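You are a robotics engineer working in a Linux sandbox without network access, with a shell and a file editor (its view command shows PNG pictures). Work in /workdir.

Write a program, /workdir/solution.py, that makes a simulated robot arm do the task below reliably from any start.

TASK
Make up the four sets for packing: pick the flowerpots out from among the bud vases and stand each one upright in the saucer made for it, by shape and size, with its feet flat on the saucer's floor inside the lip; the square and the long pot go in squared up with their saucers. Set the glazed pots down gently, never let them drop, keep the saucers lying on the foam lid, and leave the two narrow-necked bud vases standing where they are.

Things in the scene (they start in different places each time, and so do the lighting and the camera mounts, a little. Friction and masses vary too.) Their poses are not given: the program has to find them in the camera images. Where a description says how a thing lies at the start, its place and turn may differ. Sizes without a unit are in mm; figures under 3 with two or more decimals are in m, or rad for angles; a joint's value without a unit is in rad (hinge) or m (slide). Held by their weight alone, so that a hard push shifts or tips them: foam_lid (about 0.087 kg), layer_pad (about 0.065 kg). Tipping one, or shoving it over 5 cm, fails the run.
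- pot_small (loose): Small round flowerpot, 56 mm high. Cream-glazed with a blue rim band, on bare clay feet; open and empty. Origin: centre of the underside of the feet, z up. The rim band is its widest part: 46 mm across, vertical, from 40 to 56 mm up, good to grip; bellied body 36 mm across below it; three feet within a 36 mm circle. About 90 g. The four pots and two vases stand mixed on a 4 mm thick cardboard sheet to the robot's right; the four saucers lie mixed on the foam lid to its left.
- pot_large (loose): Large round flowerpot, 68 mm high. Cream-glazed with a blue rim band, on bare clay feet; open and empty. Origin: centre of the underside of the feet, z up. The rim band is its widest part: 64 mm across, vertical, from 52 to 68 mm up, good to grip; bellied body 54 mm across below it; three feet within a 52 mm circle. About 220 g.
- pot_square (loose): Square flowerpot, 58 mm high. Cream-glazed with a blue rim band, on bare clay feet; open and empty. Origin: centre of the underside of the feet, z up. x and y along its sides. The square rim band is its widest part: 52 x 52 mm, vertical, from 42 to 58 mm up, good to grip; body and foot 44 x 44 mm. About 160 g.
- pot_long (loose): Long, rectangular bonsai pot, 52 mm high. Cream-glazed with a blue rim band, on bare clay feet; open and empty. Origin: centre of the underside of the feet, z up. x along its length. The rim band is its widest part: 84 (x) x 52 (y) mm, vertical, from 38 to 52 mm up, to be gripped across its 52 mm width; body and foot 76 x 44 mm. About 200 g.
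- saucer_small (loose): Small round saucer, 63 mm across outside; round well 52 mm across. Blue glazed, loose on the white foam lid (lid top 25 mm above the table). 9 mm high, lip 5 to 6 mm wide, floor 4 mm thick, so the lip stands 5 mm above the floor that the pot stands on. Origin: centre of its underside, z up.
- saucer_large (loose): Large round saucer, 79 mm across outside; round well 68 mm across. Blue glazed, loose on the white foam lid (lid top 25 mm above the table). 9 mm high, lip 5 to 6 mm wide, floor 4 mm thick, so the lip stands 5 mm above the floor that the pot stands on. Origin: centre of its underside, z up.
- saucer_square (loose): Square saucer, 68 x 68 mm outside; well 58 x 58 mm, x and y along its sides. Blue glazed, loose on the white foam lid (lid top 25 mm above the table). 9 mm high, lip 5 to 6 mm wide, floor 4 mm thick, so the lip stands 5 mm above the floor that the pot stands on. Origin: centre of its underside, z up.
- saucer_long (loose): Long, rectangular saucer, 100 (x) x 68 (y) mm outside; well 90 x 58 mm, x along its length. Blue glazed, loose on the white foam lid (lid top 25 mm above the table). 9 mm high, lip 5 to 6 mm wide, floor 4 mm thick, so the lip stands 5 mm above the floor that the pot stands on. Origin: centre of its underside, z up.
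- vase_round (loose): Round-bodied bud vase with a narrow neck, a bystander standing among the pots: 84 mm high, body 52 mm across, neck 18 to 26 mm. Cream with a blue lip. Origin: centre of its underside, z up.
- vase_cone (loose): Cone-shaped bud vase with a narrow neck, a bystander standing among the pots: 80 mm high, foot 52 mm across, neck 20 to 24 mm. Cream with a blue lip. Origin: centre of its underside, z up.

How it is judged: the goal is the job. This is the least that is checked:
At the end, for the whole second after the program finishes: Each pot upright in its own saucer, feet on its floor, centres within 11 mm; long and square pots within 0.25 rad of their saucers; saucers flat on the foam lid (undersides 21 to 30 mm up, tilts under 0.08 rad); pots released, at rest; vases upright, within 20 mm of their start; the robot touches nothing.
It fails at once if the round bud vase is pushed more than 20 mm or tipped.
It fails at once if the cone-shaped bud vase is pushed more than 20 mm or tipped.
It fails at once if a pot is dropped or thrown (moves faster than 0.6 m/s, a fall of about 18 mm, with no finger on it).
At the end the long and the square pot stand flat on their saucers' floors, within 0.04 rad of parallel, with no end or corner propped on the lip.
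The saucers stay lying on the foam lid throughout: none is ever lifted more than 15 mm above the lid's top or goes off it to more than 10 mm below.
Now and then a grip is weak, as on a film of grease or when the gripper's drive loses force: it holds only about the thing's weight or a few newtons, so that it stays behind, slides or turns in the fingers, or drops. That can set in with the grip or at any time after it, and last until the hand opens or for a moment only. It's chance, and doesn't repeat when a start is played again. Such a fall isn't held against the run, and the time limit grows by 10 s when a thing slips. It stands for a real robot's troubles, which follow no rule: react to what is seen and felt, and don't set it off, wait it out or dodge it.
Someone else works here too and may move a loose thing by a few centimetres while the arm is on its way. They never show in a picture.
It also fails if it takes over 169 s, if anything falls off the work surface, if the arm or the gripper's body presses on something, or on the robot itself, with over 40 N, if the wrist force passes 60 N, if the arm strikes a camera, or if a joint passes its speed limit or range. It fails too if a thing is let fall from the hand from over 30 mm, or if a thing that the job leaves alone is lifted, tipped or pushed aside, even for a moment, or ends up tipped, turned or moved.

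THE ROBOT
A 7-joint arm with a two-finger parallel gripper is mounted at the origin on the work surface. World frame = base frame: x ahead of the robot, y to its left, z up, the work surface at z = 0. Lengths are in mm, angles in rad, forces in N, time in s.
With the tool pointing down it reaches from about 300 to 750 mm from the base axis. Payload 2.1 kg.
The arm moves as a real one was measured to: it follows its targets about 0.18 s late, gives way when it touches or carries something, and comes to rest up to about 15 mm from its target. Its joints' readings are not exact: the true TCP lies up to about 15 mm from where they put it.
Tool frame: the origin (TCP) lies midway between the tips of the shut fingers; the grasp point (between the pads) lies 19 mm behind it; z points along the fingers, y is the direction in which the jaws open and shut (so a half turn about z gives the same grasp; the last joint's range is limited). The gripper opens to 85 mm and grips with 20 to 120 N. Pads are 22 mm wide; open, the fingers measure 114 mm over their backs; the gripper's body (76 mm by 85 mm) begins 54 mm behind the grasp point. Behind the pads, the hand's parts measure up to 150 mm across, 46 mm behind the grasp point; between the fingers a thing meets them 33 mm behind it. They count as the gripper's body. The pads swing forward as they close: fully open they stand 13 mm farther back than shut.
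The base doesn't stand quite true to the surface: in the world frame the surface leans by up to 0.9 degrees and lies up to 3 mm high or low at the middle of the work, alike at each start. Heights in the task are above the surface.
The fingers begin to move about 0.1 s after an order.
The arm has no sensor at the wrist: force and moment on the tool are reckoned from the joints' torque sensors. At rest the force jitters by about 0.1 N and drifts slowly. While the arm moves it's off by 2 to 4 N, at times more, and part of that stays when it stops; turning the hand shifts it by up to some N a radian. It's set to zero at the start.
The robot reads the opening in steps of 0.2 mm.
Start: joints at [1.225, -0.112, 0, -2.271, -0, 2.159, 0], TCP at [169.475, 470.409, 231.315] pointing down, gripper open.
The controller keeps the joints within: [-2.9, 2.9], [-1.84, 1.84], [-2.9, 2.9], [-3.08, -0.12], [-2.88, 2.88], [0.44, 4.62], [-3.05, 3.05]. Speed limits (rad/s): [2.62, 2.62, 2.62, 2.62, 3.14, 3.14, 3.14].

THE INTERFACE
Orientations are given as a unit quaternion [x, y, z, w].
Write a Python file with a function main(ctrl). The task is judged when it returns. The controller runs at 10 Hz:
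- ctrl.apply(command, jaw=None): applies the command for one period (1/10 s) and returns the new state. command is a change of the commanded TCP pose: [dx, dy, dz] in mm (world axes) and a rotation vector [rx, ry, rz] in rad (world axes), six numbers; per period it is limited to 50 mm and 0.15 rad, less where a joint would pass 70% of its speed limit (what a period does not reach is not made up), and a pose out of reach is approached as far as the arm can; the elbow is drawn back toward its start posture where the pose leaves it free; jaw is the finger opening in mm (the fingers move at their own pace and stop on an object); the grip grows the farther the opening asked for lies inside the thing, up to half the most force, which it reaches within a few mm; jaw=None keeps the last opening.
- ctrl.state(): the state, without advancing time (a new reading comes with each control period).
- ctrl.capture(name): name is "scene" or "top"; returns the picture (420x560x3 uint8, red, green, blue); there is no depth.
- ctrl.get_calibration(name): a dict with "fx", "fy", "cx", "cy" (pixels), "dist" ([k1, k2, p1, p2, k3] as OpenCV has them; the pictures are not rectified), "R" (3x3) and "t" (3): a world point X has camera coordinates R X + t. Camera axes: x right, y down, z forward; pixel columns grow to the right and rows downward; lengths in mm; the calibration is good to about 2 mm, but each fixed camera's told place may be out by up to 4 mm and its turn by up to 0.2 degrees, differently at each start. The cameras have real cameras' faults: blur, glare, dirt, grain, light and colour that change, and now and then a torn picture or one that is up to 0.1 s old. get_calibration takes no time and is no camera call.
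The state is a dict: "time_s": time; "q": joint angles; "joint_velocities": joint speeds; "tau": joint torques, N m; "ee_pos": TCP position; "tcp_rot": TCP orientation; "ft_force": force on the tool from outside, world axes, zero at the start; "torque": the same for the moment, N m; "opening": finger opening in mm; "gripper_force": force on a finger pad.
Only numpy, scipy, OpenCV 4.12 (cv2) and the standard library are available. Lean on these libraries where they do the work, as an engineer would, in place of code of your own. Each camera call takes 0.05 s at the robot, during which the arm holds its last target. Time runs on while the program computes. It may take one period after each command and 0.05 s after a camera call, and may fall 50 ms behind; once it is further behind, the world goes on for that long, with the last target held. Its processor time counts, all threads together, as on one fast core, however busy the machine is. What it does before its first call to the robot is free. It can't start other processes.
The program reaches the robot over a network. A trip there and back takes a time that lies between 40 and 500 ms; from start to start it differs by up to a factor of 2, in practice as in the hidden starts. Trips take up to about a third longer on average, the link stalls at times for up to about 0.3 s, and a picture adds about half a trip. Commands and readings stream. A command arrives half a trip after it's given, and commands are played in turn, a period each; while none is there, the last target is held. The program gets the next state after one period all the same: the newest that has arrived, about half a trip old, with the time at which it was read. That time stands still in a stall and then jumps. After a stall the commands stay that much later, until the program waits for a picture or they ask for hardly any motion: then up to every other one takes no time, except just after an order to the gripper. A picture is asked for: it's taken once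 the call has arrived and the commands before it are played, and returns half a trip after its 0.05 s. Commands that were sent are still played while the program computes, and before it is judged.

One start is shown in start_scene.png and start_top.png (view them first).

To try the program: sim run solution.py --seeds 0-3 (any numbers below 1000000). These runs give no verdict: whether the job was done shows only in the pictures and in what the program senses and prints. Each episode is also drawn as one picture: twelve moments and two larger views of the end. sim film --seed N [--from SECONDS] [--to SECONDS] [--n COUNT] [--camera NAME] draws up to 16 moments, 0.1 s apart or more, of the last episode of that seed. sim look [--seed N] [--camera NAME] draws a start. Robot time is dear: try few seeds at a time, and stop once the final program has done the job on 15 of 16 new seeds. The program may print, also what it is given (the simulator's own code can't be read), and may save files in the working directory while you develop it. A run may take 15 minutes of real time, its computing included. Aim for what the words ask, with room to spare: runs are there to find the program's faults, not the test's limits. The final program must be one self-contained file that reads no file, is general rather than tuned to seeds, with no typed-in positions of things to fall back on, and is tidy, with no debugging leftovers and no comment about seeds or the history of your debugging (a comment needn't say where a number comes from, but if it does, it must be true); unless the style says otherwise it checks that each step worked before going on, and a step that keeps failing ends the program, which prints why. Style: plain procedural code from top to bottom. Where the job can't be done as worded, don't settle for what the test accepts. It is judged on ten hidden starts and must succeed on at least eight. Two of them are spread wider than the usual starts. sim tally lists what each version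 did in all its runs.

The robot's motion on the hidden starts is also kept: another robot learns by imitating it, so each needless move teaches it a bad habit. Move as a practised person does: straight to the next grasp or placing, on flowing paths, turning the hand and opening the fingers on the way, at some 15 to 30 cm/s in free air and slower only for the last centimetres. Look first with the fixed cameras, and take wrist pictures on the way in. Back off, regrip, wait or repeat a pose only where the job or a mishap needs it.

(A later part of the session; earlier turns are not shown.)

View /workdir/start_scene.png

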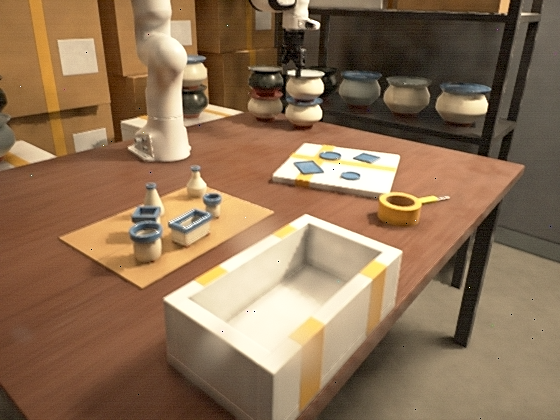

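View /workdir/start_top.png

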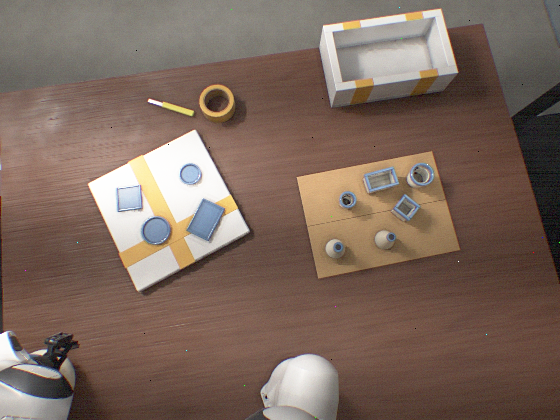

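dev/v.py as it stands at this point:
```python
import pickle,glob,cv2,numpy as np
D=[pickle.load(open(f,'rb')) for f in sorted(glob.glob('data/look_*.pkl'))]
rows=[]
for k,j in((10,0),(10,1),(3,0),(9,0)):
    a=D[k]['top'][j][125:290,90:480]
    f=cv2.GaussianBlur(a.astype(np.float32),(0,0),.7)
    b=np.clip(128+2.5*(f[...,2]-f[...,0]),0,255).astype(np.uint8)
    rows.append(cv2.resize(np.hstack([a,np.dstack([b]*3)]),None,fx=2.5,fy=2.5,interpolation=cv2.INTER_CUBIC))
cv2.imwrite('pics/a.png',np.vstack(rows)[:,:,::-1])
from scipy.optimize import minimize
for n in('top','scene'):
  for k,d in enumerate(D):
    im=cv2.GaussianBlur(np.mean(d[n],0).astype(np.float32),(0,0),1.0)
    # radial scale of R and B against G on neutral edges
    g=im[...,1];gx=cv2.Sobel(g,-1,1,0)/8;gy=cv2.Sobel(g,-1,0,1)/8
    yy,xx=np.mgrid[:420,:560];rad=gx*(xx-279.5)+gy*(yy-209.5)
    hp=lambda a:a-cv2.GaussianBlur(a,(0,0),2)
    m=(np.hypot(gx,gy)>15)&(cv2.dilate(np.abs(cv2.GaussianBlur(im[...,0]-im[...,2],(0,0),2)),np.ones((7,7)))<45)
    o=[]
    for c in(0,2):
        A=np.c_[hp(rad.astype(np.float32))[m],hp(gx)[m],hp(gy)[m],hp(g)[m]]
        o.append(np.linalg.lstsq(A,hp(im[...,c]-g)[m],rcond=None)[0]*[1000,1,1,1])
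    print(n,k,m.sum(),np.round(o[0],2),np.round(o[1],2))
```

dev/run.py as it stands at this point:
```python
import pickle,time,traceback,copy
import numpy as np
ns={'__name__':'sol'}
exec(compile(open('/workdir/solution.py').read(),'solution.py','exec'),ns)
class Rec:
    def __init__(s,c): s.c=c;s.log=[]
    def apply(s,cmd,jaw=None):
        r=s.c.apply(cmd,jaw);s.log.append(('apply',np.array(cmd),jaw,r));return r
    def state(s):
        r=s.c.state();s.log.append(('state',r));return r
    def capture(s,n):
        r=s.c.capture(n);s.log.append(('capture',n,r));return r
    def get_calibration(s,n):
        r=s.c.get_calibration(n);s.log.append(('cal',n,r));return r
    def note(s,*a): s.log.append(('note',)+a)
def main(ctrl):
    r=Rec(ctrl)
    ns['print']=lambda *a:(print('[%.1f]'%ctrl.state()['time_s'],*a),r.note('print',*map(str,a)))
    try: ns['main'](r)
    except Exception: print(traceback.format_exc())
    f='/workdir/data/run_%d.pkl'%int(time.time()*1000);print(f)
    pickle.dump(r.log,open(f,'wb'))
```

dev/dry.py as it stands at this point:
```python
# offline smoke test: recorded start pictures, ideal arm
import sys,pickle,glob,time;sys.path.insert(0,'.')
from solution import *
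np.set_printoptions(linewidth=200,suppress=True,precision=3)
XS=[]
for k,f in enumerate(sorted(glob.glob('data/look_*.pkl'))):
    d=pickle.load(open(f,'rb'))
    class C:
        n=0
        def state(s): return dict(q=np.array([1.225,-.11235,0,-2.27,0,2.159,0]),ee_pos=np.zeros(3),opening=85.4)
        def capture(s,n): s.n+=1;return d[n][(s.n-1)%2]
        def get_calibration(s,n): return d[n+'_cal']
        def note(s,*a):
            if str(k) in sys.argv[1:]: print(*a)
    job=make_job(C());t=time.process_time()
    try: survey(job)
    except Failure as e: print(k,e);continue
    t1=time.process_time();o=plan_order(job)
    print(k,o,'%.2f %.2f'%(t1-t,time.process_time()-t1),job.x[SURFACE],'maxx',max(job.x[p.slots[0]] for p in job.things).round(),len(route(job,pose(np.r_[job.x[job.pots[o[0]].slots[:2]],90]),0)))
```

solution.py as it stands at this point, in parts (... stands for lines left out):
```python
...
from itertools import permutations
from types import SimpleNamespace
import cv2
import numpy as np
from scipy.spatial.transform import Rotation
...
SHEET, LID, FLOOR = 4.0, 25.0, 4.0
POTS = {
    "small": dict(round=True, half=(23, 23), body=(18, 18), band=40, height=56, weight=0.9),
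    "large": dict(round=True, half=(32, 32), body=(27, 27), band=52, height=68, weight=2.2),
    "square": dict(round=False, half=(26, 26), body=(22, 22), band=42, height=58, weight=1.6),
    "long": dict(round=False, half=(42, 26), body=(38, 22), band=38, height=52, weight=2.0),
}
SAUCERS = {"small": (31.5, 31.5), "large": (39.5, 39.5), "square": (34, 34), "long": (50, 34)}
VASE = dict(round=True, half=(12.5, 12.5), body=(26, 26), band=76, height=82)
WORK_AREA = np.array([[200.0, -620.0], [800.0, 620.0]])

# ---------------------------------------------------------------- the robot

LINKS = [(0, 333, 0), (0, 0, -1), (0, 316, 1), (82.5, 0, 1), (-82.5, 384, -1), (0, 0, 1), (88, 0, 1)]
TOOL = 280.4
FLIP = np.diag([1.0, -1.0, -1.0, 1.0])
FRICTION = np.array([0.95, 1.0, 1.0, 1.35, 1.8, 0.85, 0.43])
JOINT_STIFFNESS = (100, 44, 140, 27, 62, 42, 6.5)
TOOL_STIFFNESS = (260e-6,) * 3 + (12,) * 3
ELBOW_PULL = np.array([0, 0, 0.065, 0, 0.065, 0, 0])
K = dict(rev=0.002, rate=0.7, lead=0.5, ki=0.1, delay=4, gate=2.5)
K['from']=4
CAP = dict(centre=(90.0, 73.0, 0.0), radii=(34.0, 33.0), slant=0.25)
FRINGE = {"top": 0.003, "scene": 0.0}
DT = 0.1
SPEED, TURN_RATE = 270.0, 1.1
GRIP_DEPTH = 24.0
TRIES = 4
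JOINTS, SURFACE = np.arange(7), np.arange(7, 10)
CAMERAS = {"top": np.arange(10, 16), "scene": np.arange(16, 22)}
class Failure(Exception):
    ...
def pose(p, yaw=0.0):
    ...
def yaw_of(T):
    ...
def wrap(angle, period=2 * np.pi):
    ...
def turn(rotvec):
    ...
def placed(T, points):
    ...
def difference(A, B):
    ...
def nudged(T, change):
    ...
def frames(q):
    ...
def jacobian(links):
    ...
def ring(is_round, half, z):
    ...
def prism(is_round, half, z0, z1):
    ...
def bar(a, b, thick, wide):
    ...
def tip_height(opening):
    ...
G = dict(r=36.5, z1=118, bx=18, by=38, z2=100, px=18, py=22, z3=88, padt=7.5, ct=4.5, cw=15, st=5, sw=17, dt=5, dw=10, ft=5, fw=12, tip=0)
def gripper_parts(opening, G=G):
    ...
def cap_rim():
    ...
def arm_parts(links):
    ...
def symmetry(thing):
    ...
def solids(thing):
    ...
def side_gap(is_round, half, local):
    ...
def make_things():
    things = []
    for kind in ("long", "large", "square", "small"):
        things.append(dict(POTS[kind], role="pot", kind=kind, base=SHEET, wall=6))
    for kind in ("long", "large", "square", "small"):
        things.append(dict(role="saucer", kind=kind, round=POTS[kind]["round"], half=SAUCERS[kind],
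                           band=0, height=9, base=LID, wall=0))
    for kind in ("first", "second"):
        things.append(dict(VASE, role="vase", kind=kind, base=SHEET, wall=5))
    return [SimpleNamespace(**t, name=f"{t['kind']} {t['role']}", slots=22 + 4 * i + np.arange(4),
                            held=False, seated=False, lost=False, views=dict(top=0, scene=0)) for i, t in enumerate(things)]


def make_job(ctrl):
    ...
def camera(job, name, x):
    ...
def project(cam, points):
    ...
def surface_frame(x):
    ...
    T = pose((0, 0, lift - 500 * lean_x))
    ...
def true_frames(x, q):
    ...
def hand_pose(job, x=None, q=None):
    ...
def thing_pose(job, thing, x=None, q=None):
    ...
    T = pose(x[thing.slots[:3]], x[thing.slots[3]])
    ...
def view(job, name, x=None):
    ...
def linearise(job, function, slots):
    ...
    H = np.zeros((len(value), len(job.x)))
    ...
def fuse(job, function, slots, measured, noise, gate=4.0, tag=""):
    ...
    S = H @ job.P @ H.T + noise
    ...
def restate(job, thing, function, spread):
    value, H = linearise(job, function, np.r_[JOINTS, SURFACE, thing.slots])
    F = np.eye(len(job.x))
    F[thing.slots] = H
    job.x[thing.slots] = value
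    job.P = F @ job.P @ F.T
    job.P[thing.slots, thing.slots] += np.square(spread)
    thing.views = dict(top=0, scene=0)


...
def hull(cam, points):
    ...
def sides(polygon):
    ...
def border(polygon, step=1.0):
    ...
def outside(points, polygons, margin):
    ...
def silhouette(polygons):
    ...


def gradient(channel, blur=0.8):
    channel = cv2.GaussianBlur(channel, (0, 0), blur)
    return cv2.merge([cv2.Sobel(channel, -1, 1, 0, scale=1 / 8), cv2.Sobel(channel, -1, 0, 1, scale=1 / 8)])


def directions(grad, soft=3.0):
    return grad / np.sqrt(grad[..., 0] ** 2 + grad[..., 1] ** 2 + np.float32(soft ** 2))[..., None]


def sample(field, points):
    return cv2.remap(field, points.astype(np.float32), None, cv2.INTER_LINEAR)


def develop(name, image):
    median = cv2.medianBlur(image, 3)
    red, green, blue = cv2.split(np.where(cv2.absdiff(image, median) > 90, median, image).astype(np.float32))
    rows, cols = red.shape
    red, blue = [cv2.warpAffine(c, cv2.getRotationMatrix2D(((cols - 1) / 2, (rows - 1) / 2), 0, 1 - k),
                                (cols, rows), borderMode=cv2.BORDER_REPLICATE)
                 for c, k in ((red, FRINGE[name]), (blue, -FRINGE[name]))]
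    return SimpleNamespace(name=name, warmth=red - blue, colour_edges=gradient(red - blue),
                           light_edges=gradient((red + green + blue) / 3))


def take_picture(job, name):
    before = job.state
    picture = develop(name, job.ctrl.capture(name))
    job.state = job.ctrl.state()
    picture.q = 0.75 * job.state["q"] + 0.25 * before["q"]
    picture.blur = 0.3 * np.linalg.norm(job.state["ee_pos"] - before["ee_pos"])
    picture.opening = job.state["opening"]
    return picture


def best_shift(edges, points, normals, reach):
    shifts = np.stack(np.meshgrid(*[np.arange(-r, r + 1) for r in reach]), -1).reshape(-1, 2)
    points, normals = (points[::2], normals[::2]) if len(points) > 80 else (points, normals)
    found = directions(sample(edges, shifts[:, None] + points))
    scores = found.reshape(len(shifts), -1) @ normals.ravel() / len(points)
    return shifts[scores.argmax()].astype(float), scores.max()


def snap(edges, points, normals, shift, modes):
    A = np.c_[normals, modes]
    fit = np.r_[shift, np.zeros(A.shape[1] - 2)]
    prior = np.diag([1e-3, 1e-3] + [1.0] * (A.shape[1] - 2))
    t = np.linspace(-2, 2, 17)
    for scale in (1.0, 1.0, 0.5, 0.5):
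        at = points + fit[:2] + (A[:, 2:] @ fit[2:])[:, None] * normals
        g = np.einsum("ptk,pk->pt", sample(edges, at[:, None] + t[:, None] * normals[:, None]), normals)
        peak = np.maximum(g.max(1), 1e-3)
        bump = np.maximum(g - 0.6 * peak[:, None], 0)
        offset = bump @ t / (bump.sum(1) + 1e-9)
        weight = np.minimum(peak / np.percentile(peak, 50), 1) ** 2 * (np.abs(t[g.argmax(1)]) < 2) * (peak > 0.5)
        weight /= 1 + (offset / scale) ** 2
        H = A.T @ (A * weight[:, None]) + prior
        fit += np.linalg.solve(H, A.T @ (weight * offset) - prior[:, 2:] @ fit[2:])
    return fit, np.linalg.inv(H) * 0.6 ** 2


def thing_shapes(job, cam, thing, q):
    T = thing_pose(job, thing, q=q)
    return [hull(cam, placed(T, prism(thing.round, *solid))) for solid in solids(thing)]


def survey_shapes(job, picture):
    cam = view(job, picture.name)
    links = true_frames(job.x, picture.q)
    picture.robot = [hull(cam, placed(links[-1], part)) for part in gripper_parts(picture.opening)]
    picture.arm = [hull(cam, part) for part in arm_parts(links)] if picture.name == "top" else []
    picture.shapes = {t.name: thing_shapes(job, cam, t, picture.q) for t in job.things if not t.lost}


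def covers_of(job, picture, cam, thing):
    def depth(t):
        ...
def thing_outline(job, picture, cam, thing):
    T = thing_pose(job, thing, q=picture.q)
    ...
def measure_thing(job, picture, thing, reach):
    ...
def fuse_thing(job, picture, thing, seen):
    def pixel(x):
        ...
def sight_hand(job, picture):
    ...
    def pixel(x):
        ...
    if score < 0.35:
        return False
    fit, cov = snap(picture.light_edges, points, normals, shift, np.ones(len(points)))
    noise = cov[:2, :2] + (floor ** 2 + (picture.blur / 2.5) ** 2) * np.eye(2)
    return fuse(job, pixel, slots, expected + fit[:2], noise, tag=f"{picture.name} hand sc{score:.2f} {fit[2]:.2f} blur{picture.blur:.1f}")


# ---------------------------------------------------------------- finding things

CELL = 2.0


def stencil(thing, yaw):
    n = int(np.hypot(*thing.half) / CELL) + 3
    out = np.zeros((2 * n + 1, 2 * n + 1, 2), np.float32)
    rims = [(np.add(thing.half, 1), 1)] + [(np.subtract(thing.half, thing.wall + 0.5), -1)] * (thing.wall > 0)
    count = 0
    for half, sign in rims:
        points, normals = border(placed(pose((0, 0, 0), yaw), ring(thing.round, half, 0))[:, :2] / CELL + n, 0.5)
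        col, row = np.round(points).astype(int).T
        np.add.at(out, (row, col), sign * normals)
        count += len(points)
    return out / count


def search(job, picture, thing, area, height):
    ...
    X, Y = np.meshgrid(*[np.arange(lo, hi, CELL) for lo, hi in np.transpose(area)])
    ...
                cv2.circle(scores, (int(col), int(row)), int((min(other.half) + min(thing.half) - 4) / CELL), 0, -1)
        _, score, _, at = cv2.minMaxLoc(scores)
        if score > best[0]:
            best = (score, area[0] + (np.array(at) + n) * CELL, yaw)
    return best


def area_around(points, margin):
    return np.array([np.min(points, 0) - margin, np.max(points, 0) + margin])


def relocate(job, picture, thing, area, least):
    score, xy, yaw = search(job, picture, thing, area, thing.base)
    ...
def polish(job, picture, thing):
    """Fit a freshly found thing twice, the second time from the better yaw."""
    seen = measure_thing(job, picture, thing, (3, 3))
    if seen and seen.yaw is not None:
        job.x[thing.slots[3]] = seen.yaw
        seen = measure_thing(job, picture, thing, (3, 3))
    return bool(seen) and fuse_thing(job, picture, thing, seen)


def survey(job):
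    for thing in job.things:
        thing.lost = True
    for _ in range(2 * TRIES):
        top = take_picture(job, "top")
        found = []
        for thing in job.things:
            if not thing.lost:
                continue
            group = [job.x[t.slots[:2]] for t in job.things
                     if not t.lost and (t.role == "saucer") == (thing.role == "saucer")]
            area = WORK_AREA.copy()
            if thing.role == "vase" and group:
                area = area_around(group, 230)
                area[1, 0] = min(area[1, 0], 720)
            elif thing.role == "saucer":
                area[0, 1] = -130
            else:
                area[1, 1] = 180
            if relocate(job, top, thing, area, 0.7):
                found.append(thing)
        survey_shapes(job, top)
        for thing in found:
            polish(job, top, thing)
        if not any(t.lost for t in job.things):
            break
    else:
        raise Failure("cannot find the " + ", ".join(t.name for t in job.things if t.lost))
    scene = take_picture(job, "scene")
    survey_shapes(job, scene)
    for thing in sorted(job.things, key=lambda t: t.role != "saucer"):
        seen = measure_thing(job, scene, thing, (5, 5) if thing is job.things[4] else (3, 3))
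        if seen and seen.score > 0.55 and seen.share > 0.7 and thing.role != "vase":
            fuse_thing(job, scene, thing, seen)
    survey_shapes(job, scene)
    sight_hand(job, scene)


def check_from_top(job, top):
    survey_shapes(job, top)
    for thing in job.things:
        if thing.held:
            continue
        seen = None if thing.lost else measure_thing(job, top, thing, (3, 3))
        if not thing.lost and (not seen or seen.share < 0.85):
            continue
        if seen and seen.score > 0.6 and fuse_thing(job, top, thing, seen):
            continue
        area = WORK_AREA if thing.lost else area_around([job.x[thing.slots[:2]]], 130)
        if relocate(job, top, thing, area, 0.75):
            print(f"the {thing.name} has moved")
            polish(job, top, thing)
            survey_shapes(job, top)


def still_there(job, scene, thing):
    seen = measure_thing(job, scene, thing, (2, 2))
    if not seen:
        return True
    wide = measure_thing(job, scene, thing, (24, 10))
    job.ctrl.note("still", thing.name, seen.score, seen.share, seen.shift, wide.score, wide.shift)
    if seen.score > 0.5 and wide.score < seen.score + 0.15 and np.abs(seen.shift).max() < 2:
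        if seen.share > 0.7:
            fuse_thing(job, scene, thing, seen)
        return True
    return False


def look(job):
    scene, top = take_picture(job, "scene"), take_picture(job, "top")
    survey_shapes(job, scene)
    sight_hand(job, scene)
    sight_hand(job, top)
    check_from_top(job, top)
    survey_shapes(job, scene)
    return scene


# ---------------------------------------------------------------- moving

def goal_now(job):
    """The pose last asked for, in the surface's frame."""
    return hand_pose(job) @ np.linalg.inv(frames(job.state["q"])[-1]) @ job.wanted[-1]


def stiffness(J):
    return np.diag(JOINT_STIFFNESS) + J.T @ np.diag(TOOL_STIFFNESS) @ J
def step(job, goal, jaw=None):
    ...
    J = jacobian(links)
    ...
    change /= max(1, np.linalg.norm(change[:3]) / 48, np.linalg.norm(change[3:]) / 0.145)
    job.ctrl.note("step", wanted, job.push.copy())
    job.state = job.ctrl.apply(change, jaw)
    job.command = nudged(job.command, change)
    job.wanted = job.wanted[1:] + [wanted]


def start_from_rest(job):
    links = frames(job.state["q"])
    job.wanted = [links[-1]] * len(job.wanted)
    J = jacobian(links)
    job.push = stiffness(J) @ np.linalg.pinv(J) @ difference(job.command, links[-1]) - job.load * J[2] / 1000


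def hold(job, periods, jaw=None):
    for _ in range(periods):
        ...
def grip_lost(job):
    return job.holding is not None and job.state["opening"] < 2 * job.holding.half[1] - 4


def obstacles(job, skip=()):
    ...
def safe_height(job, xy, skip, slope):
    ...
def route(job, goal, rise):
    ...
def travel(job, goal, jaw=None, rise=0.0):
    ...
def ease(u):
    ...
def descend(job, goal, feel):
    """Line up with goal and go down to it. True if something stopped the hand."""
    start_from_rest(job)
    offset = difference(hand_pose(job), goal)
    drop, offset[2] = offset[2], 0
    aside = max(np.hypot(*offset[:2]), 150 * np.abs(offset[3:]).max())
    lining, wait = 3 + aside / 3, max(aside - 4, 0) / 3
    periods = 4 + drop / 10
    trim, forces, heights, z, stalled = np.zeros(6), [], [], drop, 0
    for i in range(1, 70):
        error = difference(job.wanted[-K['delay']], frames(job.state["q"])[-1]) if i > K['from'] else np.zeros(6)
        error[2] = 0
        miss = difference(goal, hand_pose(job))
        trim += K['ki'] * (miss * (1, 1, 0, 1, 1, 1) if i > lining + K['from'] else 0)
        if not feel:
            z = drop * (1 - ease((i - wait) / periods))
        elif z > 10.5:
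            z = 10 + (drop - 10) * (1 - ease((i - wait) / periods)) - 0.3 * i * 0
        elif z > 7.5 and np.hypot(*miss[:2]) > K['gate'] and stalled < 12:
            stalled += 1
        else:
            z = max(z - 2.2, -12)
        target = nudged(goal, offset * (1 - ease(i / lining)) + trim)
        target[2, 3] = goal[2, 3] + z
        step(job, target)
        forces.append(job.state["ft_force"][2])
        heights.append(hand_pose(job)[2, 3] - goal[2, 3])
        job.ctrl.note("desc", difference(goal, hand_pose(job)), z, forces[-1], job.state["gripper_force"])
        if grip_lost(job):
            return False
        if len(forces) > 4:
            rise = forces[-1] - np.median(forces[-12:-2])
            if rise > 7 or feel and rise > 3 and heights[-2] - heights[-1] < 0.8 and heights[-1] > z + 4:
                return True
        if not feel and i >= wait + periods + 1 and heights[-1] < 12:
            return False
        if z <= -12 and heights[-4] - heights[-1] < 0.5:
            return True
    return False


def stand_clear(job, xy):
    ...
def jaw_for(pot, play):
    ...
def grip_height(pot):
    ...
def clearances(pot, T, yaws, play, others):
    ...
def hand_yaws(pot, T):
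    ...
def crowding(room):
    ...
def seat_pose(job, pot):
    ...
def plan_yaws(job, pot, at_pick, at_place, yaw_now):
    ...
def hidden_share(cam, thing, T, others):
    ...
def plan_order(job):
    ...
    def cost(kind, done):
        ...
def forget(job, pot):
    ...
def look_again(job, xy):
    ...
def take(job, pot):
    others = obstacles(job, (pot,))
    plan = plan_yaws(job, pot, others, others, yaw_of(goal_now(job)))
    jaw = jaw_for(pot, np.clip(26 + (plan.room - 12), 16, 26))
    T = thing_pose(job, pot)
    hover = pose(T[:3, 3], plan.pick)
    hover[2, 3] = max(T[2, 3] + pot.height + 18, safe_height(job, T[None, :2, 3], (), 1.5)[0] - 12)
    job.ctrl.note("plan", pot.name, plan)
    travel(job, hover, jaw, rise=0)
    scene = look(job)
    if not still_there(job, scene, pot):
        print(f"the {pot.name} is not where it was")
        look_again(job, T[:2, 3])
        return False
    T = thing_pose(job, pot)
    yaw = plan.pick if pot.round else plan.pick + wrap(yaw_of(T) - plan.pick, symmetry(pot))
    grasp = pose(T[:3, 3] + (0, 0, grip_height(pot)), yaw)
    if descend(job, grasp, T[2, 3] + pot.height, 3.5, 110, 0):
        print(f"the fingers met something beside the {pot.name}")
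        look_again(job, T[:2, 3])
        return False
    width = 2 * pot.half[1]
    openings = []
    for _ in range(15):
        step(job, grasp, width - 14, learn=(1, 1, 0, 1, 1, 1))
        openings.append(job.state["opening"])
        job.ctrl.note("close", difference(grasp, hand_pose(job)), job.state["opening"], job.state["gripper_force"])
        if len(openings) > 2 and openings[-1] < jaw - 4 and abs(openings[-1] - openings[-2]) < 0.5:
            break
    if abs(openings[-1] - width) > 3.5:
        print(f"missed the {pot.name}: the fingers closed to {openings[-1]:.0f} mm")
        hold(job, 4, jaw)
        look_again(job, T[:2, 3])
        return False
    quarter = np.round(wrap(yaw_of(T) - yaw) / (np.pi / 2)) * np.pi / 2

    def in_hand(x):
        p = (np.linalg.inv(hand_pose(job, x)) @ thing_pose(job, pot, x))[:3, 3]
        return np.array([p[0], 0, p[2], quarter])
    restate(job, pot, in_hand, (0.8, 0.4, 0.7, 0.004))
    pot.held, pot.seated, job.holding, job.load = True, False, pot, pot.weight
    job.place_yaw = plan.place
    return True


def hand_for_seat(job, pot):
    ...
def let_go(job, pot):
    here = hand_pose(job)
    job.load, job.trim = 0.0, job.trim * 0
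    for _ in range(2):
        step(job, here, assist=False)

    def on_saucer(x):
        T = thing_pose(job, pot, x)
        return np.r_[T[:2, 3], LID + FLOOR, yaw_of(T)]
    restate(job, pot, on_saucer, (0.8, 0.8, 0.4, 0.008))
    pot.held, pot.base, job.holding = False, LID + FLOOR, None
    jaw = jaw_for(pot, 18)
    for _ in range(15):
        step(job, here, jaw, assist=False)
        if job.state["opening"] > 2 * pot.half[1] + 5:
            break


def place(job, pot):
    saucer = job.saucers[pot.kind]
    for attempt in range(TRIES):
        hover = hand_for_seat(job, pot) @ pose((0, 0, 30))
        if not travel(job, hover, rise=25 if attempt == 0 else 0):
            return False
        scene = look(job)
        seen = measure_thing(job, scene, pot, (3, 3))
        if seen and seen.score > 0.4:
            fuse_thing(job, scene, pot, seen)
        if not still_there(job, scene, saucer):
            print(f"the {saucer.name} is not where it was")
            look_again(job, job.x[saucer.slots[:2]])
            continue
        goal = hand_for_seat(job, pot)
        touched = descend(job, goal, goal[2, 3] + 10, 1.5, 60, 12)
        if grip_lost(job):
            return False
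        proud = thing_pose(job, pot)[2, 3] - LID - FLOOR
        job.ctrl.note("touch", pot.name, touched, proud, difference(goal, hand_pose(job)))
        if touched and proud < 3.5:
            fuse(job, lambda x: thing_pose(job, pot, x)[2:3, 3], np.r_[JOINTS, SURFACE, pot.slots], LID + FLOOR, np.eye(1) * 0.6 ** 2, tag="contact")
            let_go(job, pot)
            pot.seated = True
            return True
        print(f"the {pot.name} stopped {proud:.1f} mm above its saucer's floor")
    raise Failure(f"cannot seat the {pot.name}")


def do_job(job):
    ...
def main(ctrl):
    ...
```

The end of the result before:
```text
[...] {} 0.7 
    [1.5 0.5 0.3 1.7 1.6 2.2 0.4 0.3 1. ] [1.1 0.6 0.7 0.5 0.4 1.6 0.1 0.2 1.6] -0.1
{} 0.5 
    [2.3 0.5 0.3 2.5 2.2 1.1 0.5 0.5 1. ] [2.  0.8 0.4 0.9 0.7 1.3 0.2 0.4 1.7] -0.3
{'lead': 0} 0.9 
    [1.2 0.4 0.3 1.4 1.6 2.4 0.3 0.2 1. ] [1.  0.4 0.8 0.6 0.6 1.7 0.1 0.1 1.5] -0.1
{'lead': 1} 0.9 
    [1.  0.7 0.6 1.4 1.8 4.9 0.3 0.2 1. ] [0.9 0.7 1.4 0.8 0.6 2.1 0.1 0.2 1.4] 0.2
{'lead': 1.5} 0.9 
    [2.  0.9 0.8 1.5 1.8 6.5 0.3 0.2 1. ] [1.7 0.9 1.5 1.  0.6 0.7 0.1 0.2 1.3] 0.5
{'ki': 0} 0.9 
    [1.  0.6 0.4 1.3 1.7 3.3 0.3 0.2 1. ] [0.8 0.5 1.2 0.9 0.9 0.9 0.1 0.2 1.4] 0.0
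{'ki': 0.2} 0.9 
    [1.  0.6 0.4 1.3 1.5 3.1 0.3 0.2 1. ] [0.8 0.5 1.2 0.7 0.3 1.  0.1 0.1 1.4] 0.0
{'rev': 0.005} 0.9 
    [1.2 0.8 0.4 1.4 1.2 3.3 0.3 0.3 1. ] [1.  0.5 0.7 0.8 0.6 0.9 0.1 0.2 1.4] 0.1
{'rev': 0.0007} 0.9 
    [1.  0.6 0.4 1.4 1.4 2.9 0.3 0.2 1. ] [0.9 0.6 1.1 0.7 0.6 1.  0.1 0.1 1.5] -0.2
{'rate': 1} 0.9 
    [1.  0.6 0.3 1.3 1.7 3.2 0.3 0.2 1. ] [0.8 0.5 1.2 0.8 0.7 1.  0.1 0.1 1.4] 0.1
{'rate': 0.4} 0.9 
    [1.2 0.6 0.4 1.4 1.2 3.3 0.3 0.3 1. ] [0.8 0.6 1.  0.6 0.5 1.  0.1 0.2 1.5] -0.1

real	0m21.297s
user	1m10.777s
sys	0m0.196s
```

```bash
cd /workdir; cat > dev/v.py <<'E'
import sys,pickle,glob;sys.path.insert(0,'.')
from solution import *
L=pickle.load(open(sorted(glob.glob('data/run_*'))[0],'rb'))
cal={e[1]:e[2] for e in L if e[0]=='cal'};ims=[]
x=np.zeros(62);x[:22]=[.0034,.0048,-.0032,-.0112,-.0029,.0065,.0041,1.19,-.0024,.0016,1.25,2.5,3.8,.0008,.0002,-.0007,-.66,-.23,.1,.004,-.0007,.0015]
job=SimpleNamespace(calibration=cal,x=x);cam=view(job,'scene')
for i,e in enumerate(L):
    if e[0]=='capture' and e[1]=='scene':
        s=L[i+1][1];T=true_frames(x,s['q'])[-1]
        pts,n=silhouette([hull(cam,placed(T,p)) for p in gripper_parts(s['opening'])])
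        u=project(cam,placed(T,[0,0,50]));h=52;z=4;x0,y0=np.round(u).astype(int)-h
        im=cv2.copyMakeBorder(e[2],200,200,200,200,0)[y0+200:y0+200+2*h,x0+200:x0+200+2*h]
        im=cv2.resize(im,None,fx=z,fy=z,interpolation=cv2.INTER_CUBIC);im=(255*(im/255.)**.7).astype(np.uint8)
        for p in pts[::2]: cv2.circle(im,tuple(np.round((p-[x0,y0]+.5)*z-.5).astype(int)),1,(255,0,0),-1)
        ims.append(im)
cv2.imwrite('pics/b.png',np.vstack([np.hstack(ims[i*4:i*4+4]) for i in range(3)])[:,:,::-1])
E
python3 dev/v.py
```

View /workdir/pics/b.png

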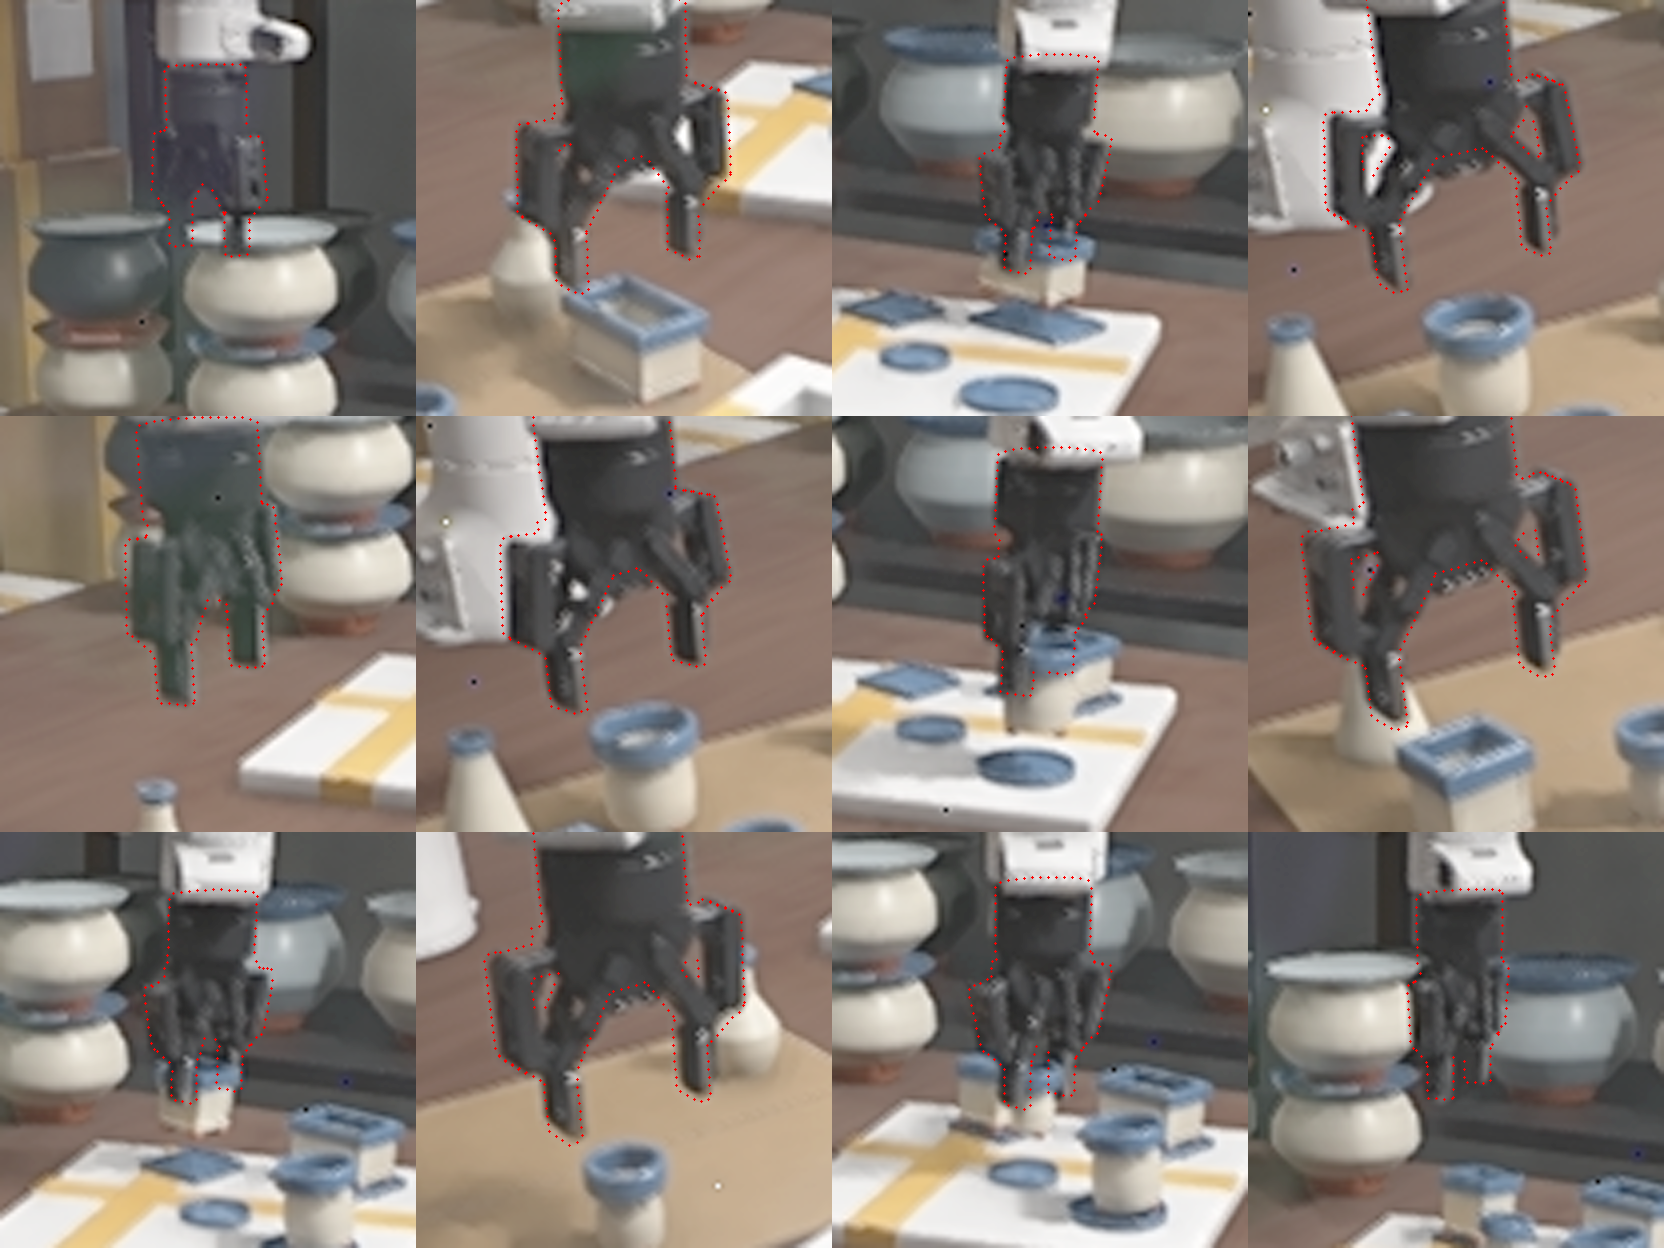

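```bash
cd /workdir; python3 - <<'E'
s=open('solution.py').read()
def cut(a,b,new):
    global s
    i=s.index(a);j=s.index(b,i);s=s[:i]+new+s[j:]
cut('def directions(','def sample(','''def directions(grad, soft):
    return grad / np.sqrt(grad[..., 0] ** 2 + grad[..., 1] ** 2 + np.float32(soft ** 2))[..., None]


''')
cut('    return SimpleNamespace(name=name, warmth','def take_picture','''    colour_edges = gradient(red - blue)
    grain = np.median(np.abs(colour_edges[::4, ::4]))
    return SimpleNamespace(name=name, warmth=red - blue, colour_edges=colour_edges, soft=1.0 + 1.5 * grain,
                           light_edges=gradient((red + green + blue) / 3))


''')
cut('def take_picture','def snap(','''def take_picture(job, name):
    picture = develop(name, job.ctrl.capture(name))
    job.state = job.ctrl.state()
    picture.q, picture.opening = job.state["q"], job.state["opening"]
    picture.blur = 0.1 * np.linalg.norm(jacobian(frames(picture.q))[:3] @ job.state["joint_velocities"])
    return picture


def free_mask(picture, covers):
    mask = np.full(picture.warmth.shape, 255, np.uint8)
    for polygon in covers:
        cv2.fillConvexPoly(mask, np.round(polygon * 16).astype(np.int32), 0, shift=4)
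    return cv2.erode(mask, np.ones((3, 3))).astype(np.float32) / 255


def best_shift(picture, edges, mask, points, normals, spread):
    shifts = np.stack(np.meshgrid(*[np.arange(-r, r + 1) for r in np.ceil(3 * spread)]), -1).reshape(-1, 2)
    stride = 1 + len(points) // 130
    at, normals = shifts[:, None] + points[::stride], normals[::stride]
    free = sample(mask, at)
    agreement = np.einsum("spk,pk->sp", directions(sample(edges, at), picture.soft), normals)
    scores = (agreement * free).sum(1) / np.maximum(free.sum(1), 0.4 * len(normals))
    best = (scores - 0.02 * ((shifts / spread) ** 2).sum(1)).argmax()
    return shifts[best], scores[best], sample(mask, (points + shifts[best])[None])[0] > 0.5


''')
cut('def thing_shapes','# ---------------------------------------------------------------- finding','''def draw_shapes(job, picture):
    cam = view(job, picture.name)
    links = true_frames(job.x, picture.q)
    picture.gripper = [hull(cam, placed(links[-1], part)) for part in gripper_parts(picture.opening)]
    picture.arm = [hull(cam, part) for part in arm_parts(links)] if picture.name == "top" else []
    picture.shapes, picture.depth = {}, {}
    for thing in job.things:
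        if not thing.lost:
            T = thing_pose(job, thing, q=picture.q)
            picture.shapes[thing.name] = [hull(cam, placed(T, prism(thing.round, *solid))) for solid in solids(thing)]
            picture.depth[thing.name] = np.linalg.norm(T[:2, 3] - cam["eye"][:2])


def covers_of(job, picture, thing):
    covers = picture.gripper + picture.arm
    for other in job.things:
        if other is thing or other.lost or (other.role == "saucer" and other.kind == thing.kind):
            continue
        in_front = other.role != "saucer" and (thing.role == "saucer" or picture.depth[other.name] < picture.depth[thing.name])
        covers = covers + picture.shapes[other.name][0 if in_front else -1:]
    return covers


def measure_thing(job, picture, thing, spread):
    cam, T = view(job, picture.name), thing_pose(job, thing, q=picture.q)
    points, normals = border(hull(cam, placed(T, prism(thing.round, thing.half, thing.band, thing.height))))
    inner = np.zeros(len(points))
    middle = (0, 0, (thing.band + thing.height) / 2)
    if picture.name == "top" and thing.wall:
        p, n = border(hull(cam, placed(T, ring(thing.round, np.subtract(thing.half, thing.wall + 1.5), thing.height))))
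        points, normals, inner = np.r_[points, p], np.r_[normals, -n], np.r_[inner, np.ones(len(p))]
        middle = (0, 0, thing.height - 2)
    mask = free_mask(picture, covers_of(job, picture, thing))
    shift, score, free = best_shift(picture, picture.colour_edges, mask, points, normals, np.array(spread))
    if free.mean() < 0.35:
        return None
    centre = project(cam, placed(T, middle))
    modes = [1 - inner, inner]
    with_yaw = picture.name == "top" and not thing.round
    if with_yaw:
        lever = points - centre
        modes.append((lever[:, 1] * normals[:, 0] - lever[:, 0] * normals[:, 1]) * 0.2)
    fit, cov = snap(picture.colour_edges, points[free], normals[free], shift, np.transpose(modes)[free])
    return SimpleNamespace(score=score, share=free.mean(), shift=fit[:2], pixel=centre + fit[:2], cov=cov[:2, :2], middle=middle, size=fit[2:4],
                           yaw=job.x[thing.slots[3]] + 0.2 * fit[4] if with_yaw else None,
                           yaw_var=0.04 * cov[4, 4] if with_yaw else None)


def fuse_thing(job, picture, thing, seen):
    def pixel(x):
        return project(view(job, picture.name, x), placed(thing_pose(job, thing, x, picture.q), seen.middle))
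    slots = np.r_[CAMERAS[picture.name], SURFACE, thing.slots, JOINTS if thing.held else []].astype(int)
    floor = (0.2 if picture.name == "top" else 0.3 if thing.role == "saucer" else 0.4) / seen.share * (1 + thing.views[picture.name])
    good = fuse(job, pixel, slots, seen.pixel, seen.cov + floor ** 2 * np.eye(2),
                tag=f"{picture.name} {thing.name} sc{seen.score:.2f} sh{seen.share:.2f} {np.round(seen.size, 2)}")
    if good and seen.yaw is not None:
        fuse(job, lambda x: x[thing.slots[3:]], thing.slots[3:], seen.yaw, np.eye(1) * (seen.yaw_var + 0.006 ** 2), tag="yaw")
    thing.views[picture.name] += good
    return good


def hand_outline(job, picture):
    cam, links = view(job, picture.name), true_frames(job.x, picture.q)
    if picture.name == "top":
        return *border(hull(cam, placed(links[5], cap_rim()))), []
    points, normals = silhouette(picture.gripper)
    covers = [hull(cam, placed(links[-1], prism(True, (45, 45), 174, 230)))]
    depth = np.linalg.norm(links[-1][:2, 3] - cam["eye"][:2])
    for thing in job.things:
        if thing.held:
            near_pad = picture.gripper[0 if links[-1][:3, 1] @ (cam["eye"] - links[-1][:3, 3]) > 0 else 5]
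            keep = outside(points, picture.shapes[thing.name], 1.5) | ~outside(points, [near_pad], 0.1)
            points, normals = points[keep], normals[keep]
        elif thing.role != "saucer" and not thing.lost and picture.depth[thing.name] < depth + 40:
            covers += picture.shapes[thing.name]
    return points, normals, covers


def sight_hand(job, picture):
    link, middle, floor = (5, CAP["centre"], 0.4) if picture.name == "top" else (-1, (0, 0, 70), 0.35)

    def pixel(x):
        return project(view(job, picture.name, x), placed(true_frames(x, picture.q)[link], middle))
    slots = np.r_[JOINTS, CAMERAS[picture.name]]
    expected, H = linearise(job, pixel, slots)
    points, normals, covers = hand_outline(job, picture)
    spread = np.sqrt(np.diag(H @ job.P @ H.T) + 0.7 ** 2)
    shift, score, free = best_shift(picture, picture.light_edges, free_mask(picture, covers), points, normals, spread)
    if score < 0.35 or free.sum() < 40:
        return False
    fit, cov = snap(picture.light_edges, points[free], normals[free], shift, np.ones(free.sum()))
    noise = cov[:2, :2] + ((floor * 0.8 / score) ** 2 + (picture.blur / 2.5) ** 2) * np.eye(2)
    return fuse(job, pixel, slots, expected + fit[:2], noise, tag=f"{picture.name} hand sc{score:.2f} {fit[2]:.2f} blur{picture.blur:.1f}")


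''')
s=s.replace('survey_shapes','draw_shapes')
cut('def stencil','def area_around','''def stencil(is_round, half, wall, yaw):
    n = int(np.hypot(*half) / CELL) + 3
    out = np.zeros((2 * n + 1, 2 * n + 1, 2), np.float32)
    count = 0
    for size, sign in [(np.add(half, 1), 1)] + [(np.subtract(half, wall + 0.5), -1)] * (wall > 0):
        points, normals = border(placed(pose((0, 0, 0), yaw), ring(is_round, size, 0))[:, :2] / CELL + n, 0.5)
        col, row = np.round(points).astype(int).T
        np.add.at(out, (row, col), sign * normals)
        count += len(points)
    return out / count


def plan_view(job, picture, area, height):
    X, Y = np.meshgrid(*[np.arange(lo, hi, CELL) for lo, hi in np.transpose(area)])
    plan = sample(picture.warmth, project(view(job, "top"), np.dstack([X, Y, np.full_like(X, height)])))
    return cv2.split(directions(gradient(plan, 1.0), picture.soft))


def match(plan, template):
    return sum(cv2.filter2D(layer, -1, template[..., k], borderType=cv2.BORDER_CONSTANT) for k, layer in enumerate(plan))


def search(job, picture, thing, area, height):
    plan = plan_view(job, picture, area, height + thing.height - 3)
    free = np.ones(plan[0].shape, np.float32)
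    for other in job.things:
        if not (other is thing or other.lost or other.held or {other.role, thing.role} == {"pot", "saucer"}):
            col, row = (job.x[other.slots[:2]] - area[0]) / CELL
            cv2.circle(free, (int(col), int(row)), int((min(other.body) + min(thing.body) - 6) / CELL), 0, -1)
    best = (-1.0, None, 0.0)
    for yaw in [0.0] if thing.round else np.arange(0, symmetry(thing) - 0.01, np.pi / 16):
        scores = match(plan, stencil(thing.round, thing.half, thing.wall, yaw))
        if thing.role == "vase":
            belly = match(plan_view(job, picture, area, height + 18), stencil(True, thing.body, 0, 0.0))
            scores = 0.6 * scores + 0.5 * cv2.dilate(belly, np.ones((5, 5)))
        _, score, _, at = cv2.minMaxLoc(scores * free)
        if score > best[0]:
            best = (score, area[0] + np.array(at) * CELL, yaw)
    return best


''')
s=s.replace('''half=SAUCERS[kind],
''','''half=SAUCERS[kind], body=SAUCERS[kind],
''').replace("views=dict(top=0, scene=0)) for","usual=0.0, views=dict(top=0, scene=0)) for")
s=s.replace("picture, thing, (3, 3))","picture, thing, (1, 1))")
cut('def survey(job)','# ---------------------------------------------------------------- moving','''def survey(job):
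    for thing in job.things:
        thing.lost = True
    for least in (0.8, 0.7, 0.65, 0.6, 0.55, 0.5, 0.5, 0.5):
        top = take_picture(job, "top")
        found = []
        for thing in job.things:
            if not thing.lost:
                continue
            pots = [job.x[p.slots[:2]] for p in job.pots.values() if not p.lost]
            area = WORK_AREA.copy()
            if thing.role == "vase" and pots:
                area = area_around(pots, 250)
            elif thing.role == "saucer":
                area[0, 1] = -130
            else:
                area[1, 1] = 180
            if not relocate(job, top, thing, area, least - 0.1 * (thing.role == "vase")):
                break
            found.append(thing)
        draw_shapes(job, top)
        for thing in found:
            polish(job, top, thing)
        if not any(t.lost for t in job.things):
            break
    else:
        raise Failure("cannot find the " + next(t.name for t in job.things if t.lost))
    scene = take_picture(job, "scene")
    spread = 1.8
    for thing in [*job.saucers.values(), *job.pots.values()]:
        draw_shapes(job, scene)
        seen = measure_thing(job, scene, thing, (spread, spread))
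        if seen and seen.score > 0.55 and seen.share > 0.6 and fuse_thing(job, scene, thing, seen):
            spread, thing.usual = 0.7, seen.score
    sight_hand(job, scene)


def check_from_top(job, top):
    draw_shapes(job, top)
    for thing in job.things:
        if thing.held:
            continue
        if not thing.lost:
            seen = measure_thing(job, top, thing, (1, 1))
            if not seen or seen.share < 0.8:
                continue
            if seen.score > 0.55 and np.hypot(*seen.shift) < (2.5 if thing.role == "vase" else 1.5):
                if thing.views["top"] < 2 and thing.role != "vase":
                    fuse_thing(job, top, thing, seen)
                continue
            job.ctrl.note("odd", thing.name, seen.score, seen.share, seen.shift)
        area = WORK_AREA if thing.lost else area_around([job.x[thing.slots[:2]]], 130)
        if relocate(job, top, thing, area, 0.72):
            print(f"the {thing.name} has moved")
            polish(job, top, thing)
            draw_shapes(job, top)


def still_there(job, scene, thing):
    near = measure_thing(job, scene, thing, (0.6, 0.6))
    wide = measure_thing(job, scene, thing, (9, 4))
    job.ctrl.note("still", thing.name, thing.usual, near and (near.score, near.share, near.shift), wide and (wide.score, wide.shift))
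    if wide and np.abs(wide.shift).max() > 2 and wide.score > max(0.6, near.score + 0.12 if near else 0):
        return False
    if not near or near.share < 0.6:
        return True
    if near.score < 0.55 * thing.usual:
        return False
    return near.score < 0.6 or fuse_thing(job, scene, thing, near)


def look(job):
    top, scene = take_picture(job, "top"), take_picture(job, "scene")
    draw_shapes(job, scene)
    sight_hand(job, top)
    sight_hand(job, scene)
    check_from_top(job, top)
    draw_shapes(job, scene)
    return scene


''')
s=s.replace('''job.state["opening"] < 2 * job.holding.half[1] - 4''','''job.state["opening"] < job.grip_width - 3''')
s=s.replace("descend(job, grasp, T[2, 3] + pot.height, 3.5, 110, 0)","descend(job, grasp, False)").replace("descend(job, goal, goal[2, 3] + 10, 1.5, 60, 12)","descend(job, goal, True)")
s=s.replace("        step(job, grasp, width - 14, learn=(1, 1, 0, 1, 1, 1))\n","        hold(job, 1, width - 14)\n").replace("abs(openings[-1] - width) > 3.5","abs(openings[-1] - width + 1) > 4")
s=s.replace("    job.place_yaw = plan.place\n","    job.place_yaw, job.grip_width = plan.place, openings[-1]\n")
s=s.replace('''    job.load, job.trim = 0.0, job.trim * 0
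    for _ in range(2):
        step(job, here, assist=False)
''','''    start_from_rest(job)
    job.load, job.push = 0.0, np.zeros(7)
    step(job, here)
''').replace("step(job, here, jaw, assist=False)","hold(job, 1, jaw)").replace("measure_thing(job, scene, pot, (3, 3))","measure_thing(job, scene, pot, (0.8, 0.8))")
s=s.replace("K = dict(rev=0.002, rate=0.7, lead=0.5, ki=0.1,","K = dict(rev=0.004, rate=0.55, lead=0.3, ki=0.15,").replace("FRICTION = np.array(","FRICTION = 0.85 * np.array(")
s=s.replace("    thing.views = dict(top=0, scene=0)\n","    thing.views = dict(top=0, scene=0)\n")
open('solution.py','w').write(s)
s=open('dev/run.py').read()
s=s.replace('''    try: ns['main']''','''    look=ns['look']
    def snap(job):
        r.note('job',copy.deepcopy({k:v for k,v in vars(job).items() if k!='ctrl'}));return look(job)
    ns['look']=snap
    try: ns['main']''')
open('dev/run.py','w').write(s)
s=open('dev/dry.py').read()
s=s.replace("opening=85.4","opening=85.4,joint_velocities=np.zeros(7)").replace("            if str(k)","            if a[0]=='search':print('%.2f'%a[2],end=' ')\n            if str(k)")
open('dev/dry.py','w').write(s)
E
sed -i "s/\['step'\]/['step','job']/" dev/show.py; python3 dev/dry.py
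```

```text
0.95 0.98 0.92 0.99 0.93 0.98 0.93 0.99 1.06 1.00 0 ('small', 'large', 'square', 'long') 1.59 0.10 [ 1.865 -0.007  0.009] maxx 584.0 37
0.94 0.99 0.94 0.98 0.91 0.97 0.94 0.99 1.07 1.01 1 ('small', 'large', 'long', 'square') 1.46 0.09 [ 0.03  -0.004  0.006] maxx 649.0 35
0.92 0.97 0.94 0.97 0.95 0.95 0.94 0.96 1.02 0.93 2 ('small', 'long', 'large', 'square') 1.56 0.10 [ 2.708 -0.007  0.01 ] maxx 607.0 35
0.97 0.99 0.96 0.98 0.91 0.95 0.93 0.99 1.03 1.02 3 ('long', 'large', 'square', 'small') 1.55 0.11 [ 1.689 -0.003  0.007] maxx 634.0 35
0.93 0.99 0.91 0.99 0.97 0.97 0.92 0.98 1.03 1.01 4 ('small', 'large', 'long', 'square') 1.52 0.11 [ 1.573 -0.01   0.008] maxx 634.0 32
0.98 0.99 0.95 0.99 0.92 0.99 0.94 0.96 1.07 1.00 5 ('small', 'large', 'square', 'long') 1.49 0.10 [ 1.818 -0.004  0.007] maxx 650.0 38
0.91 0.87 0.90 0.94 0.94 0.91 0.90 0.95 1.01 0.85 6 ('small', 'large', 'square', 'long') 1.64 0.13 [ 1.043 -0.003  0.007] maxx 569.0 33
0.86 0.99 0.97 0.99 0.96 0.99 0.96 0.98 1.08 1.03 7 ('long', 'large', 'square', 'small') 1.53 0.13 [ 1.697 -0.002  0.006] maxx 586.0 33
0.88 0.99 0.89 0.99 0.90 0.98 0.95 0.99 1.03 0.92 8 ('small', 'long', 'large', 'square') 1.61 0.19 [ 0.418 -0.003  0.004] maxx 650.0 39
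0.89 0.95 0.92 0.95 0.87 0.90 0.91 0.92 1.00 0.92 9 ('long', 'large', 'square', 'small') 1.96 0.19 [ 1.937 -0.005  0.01 ] maxx 585.0 39
0.86 0.86 0.78 0.94 0.94 0.93 0.99 0.93 0.98 0.97 0.85 10 ('small', 'long', 'large', 'square') 2.20 0.16 [ 0.411 -0.01   0.009] maxx 579.0 39
0.97 0.99 0.95 0.98 0.94 0.98 0.95 0.98 1.00 0.97 11 ('small', 'square', 'large', 'long') 1.83 0.10 [1.051 0.001 0.008] maxx 627.0 36
```

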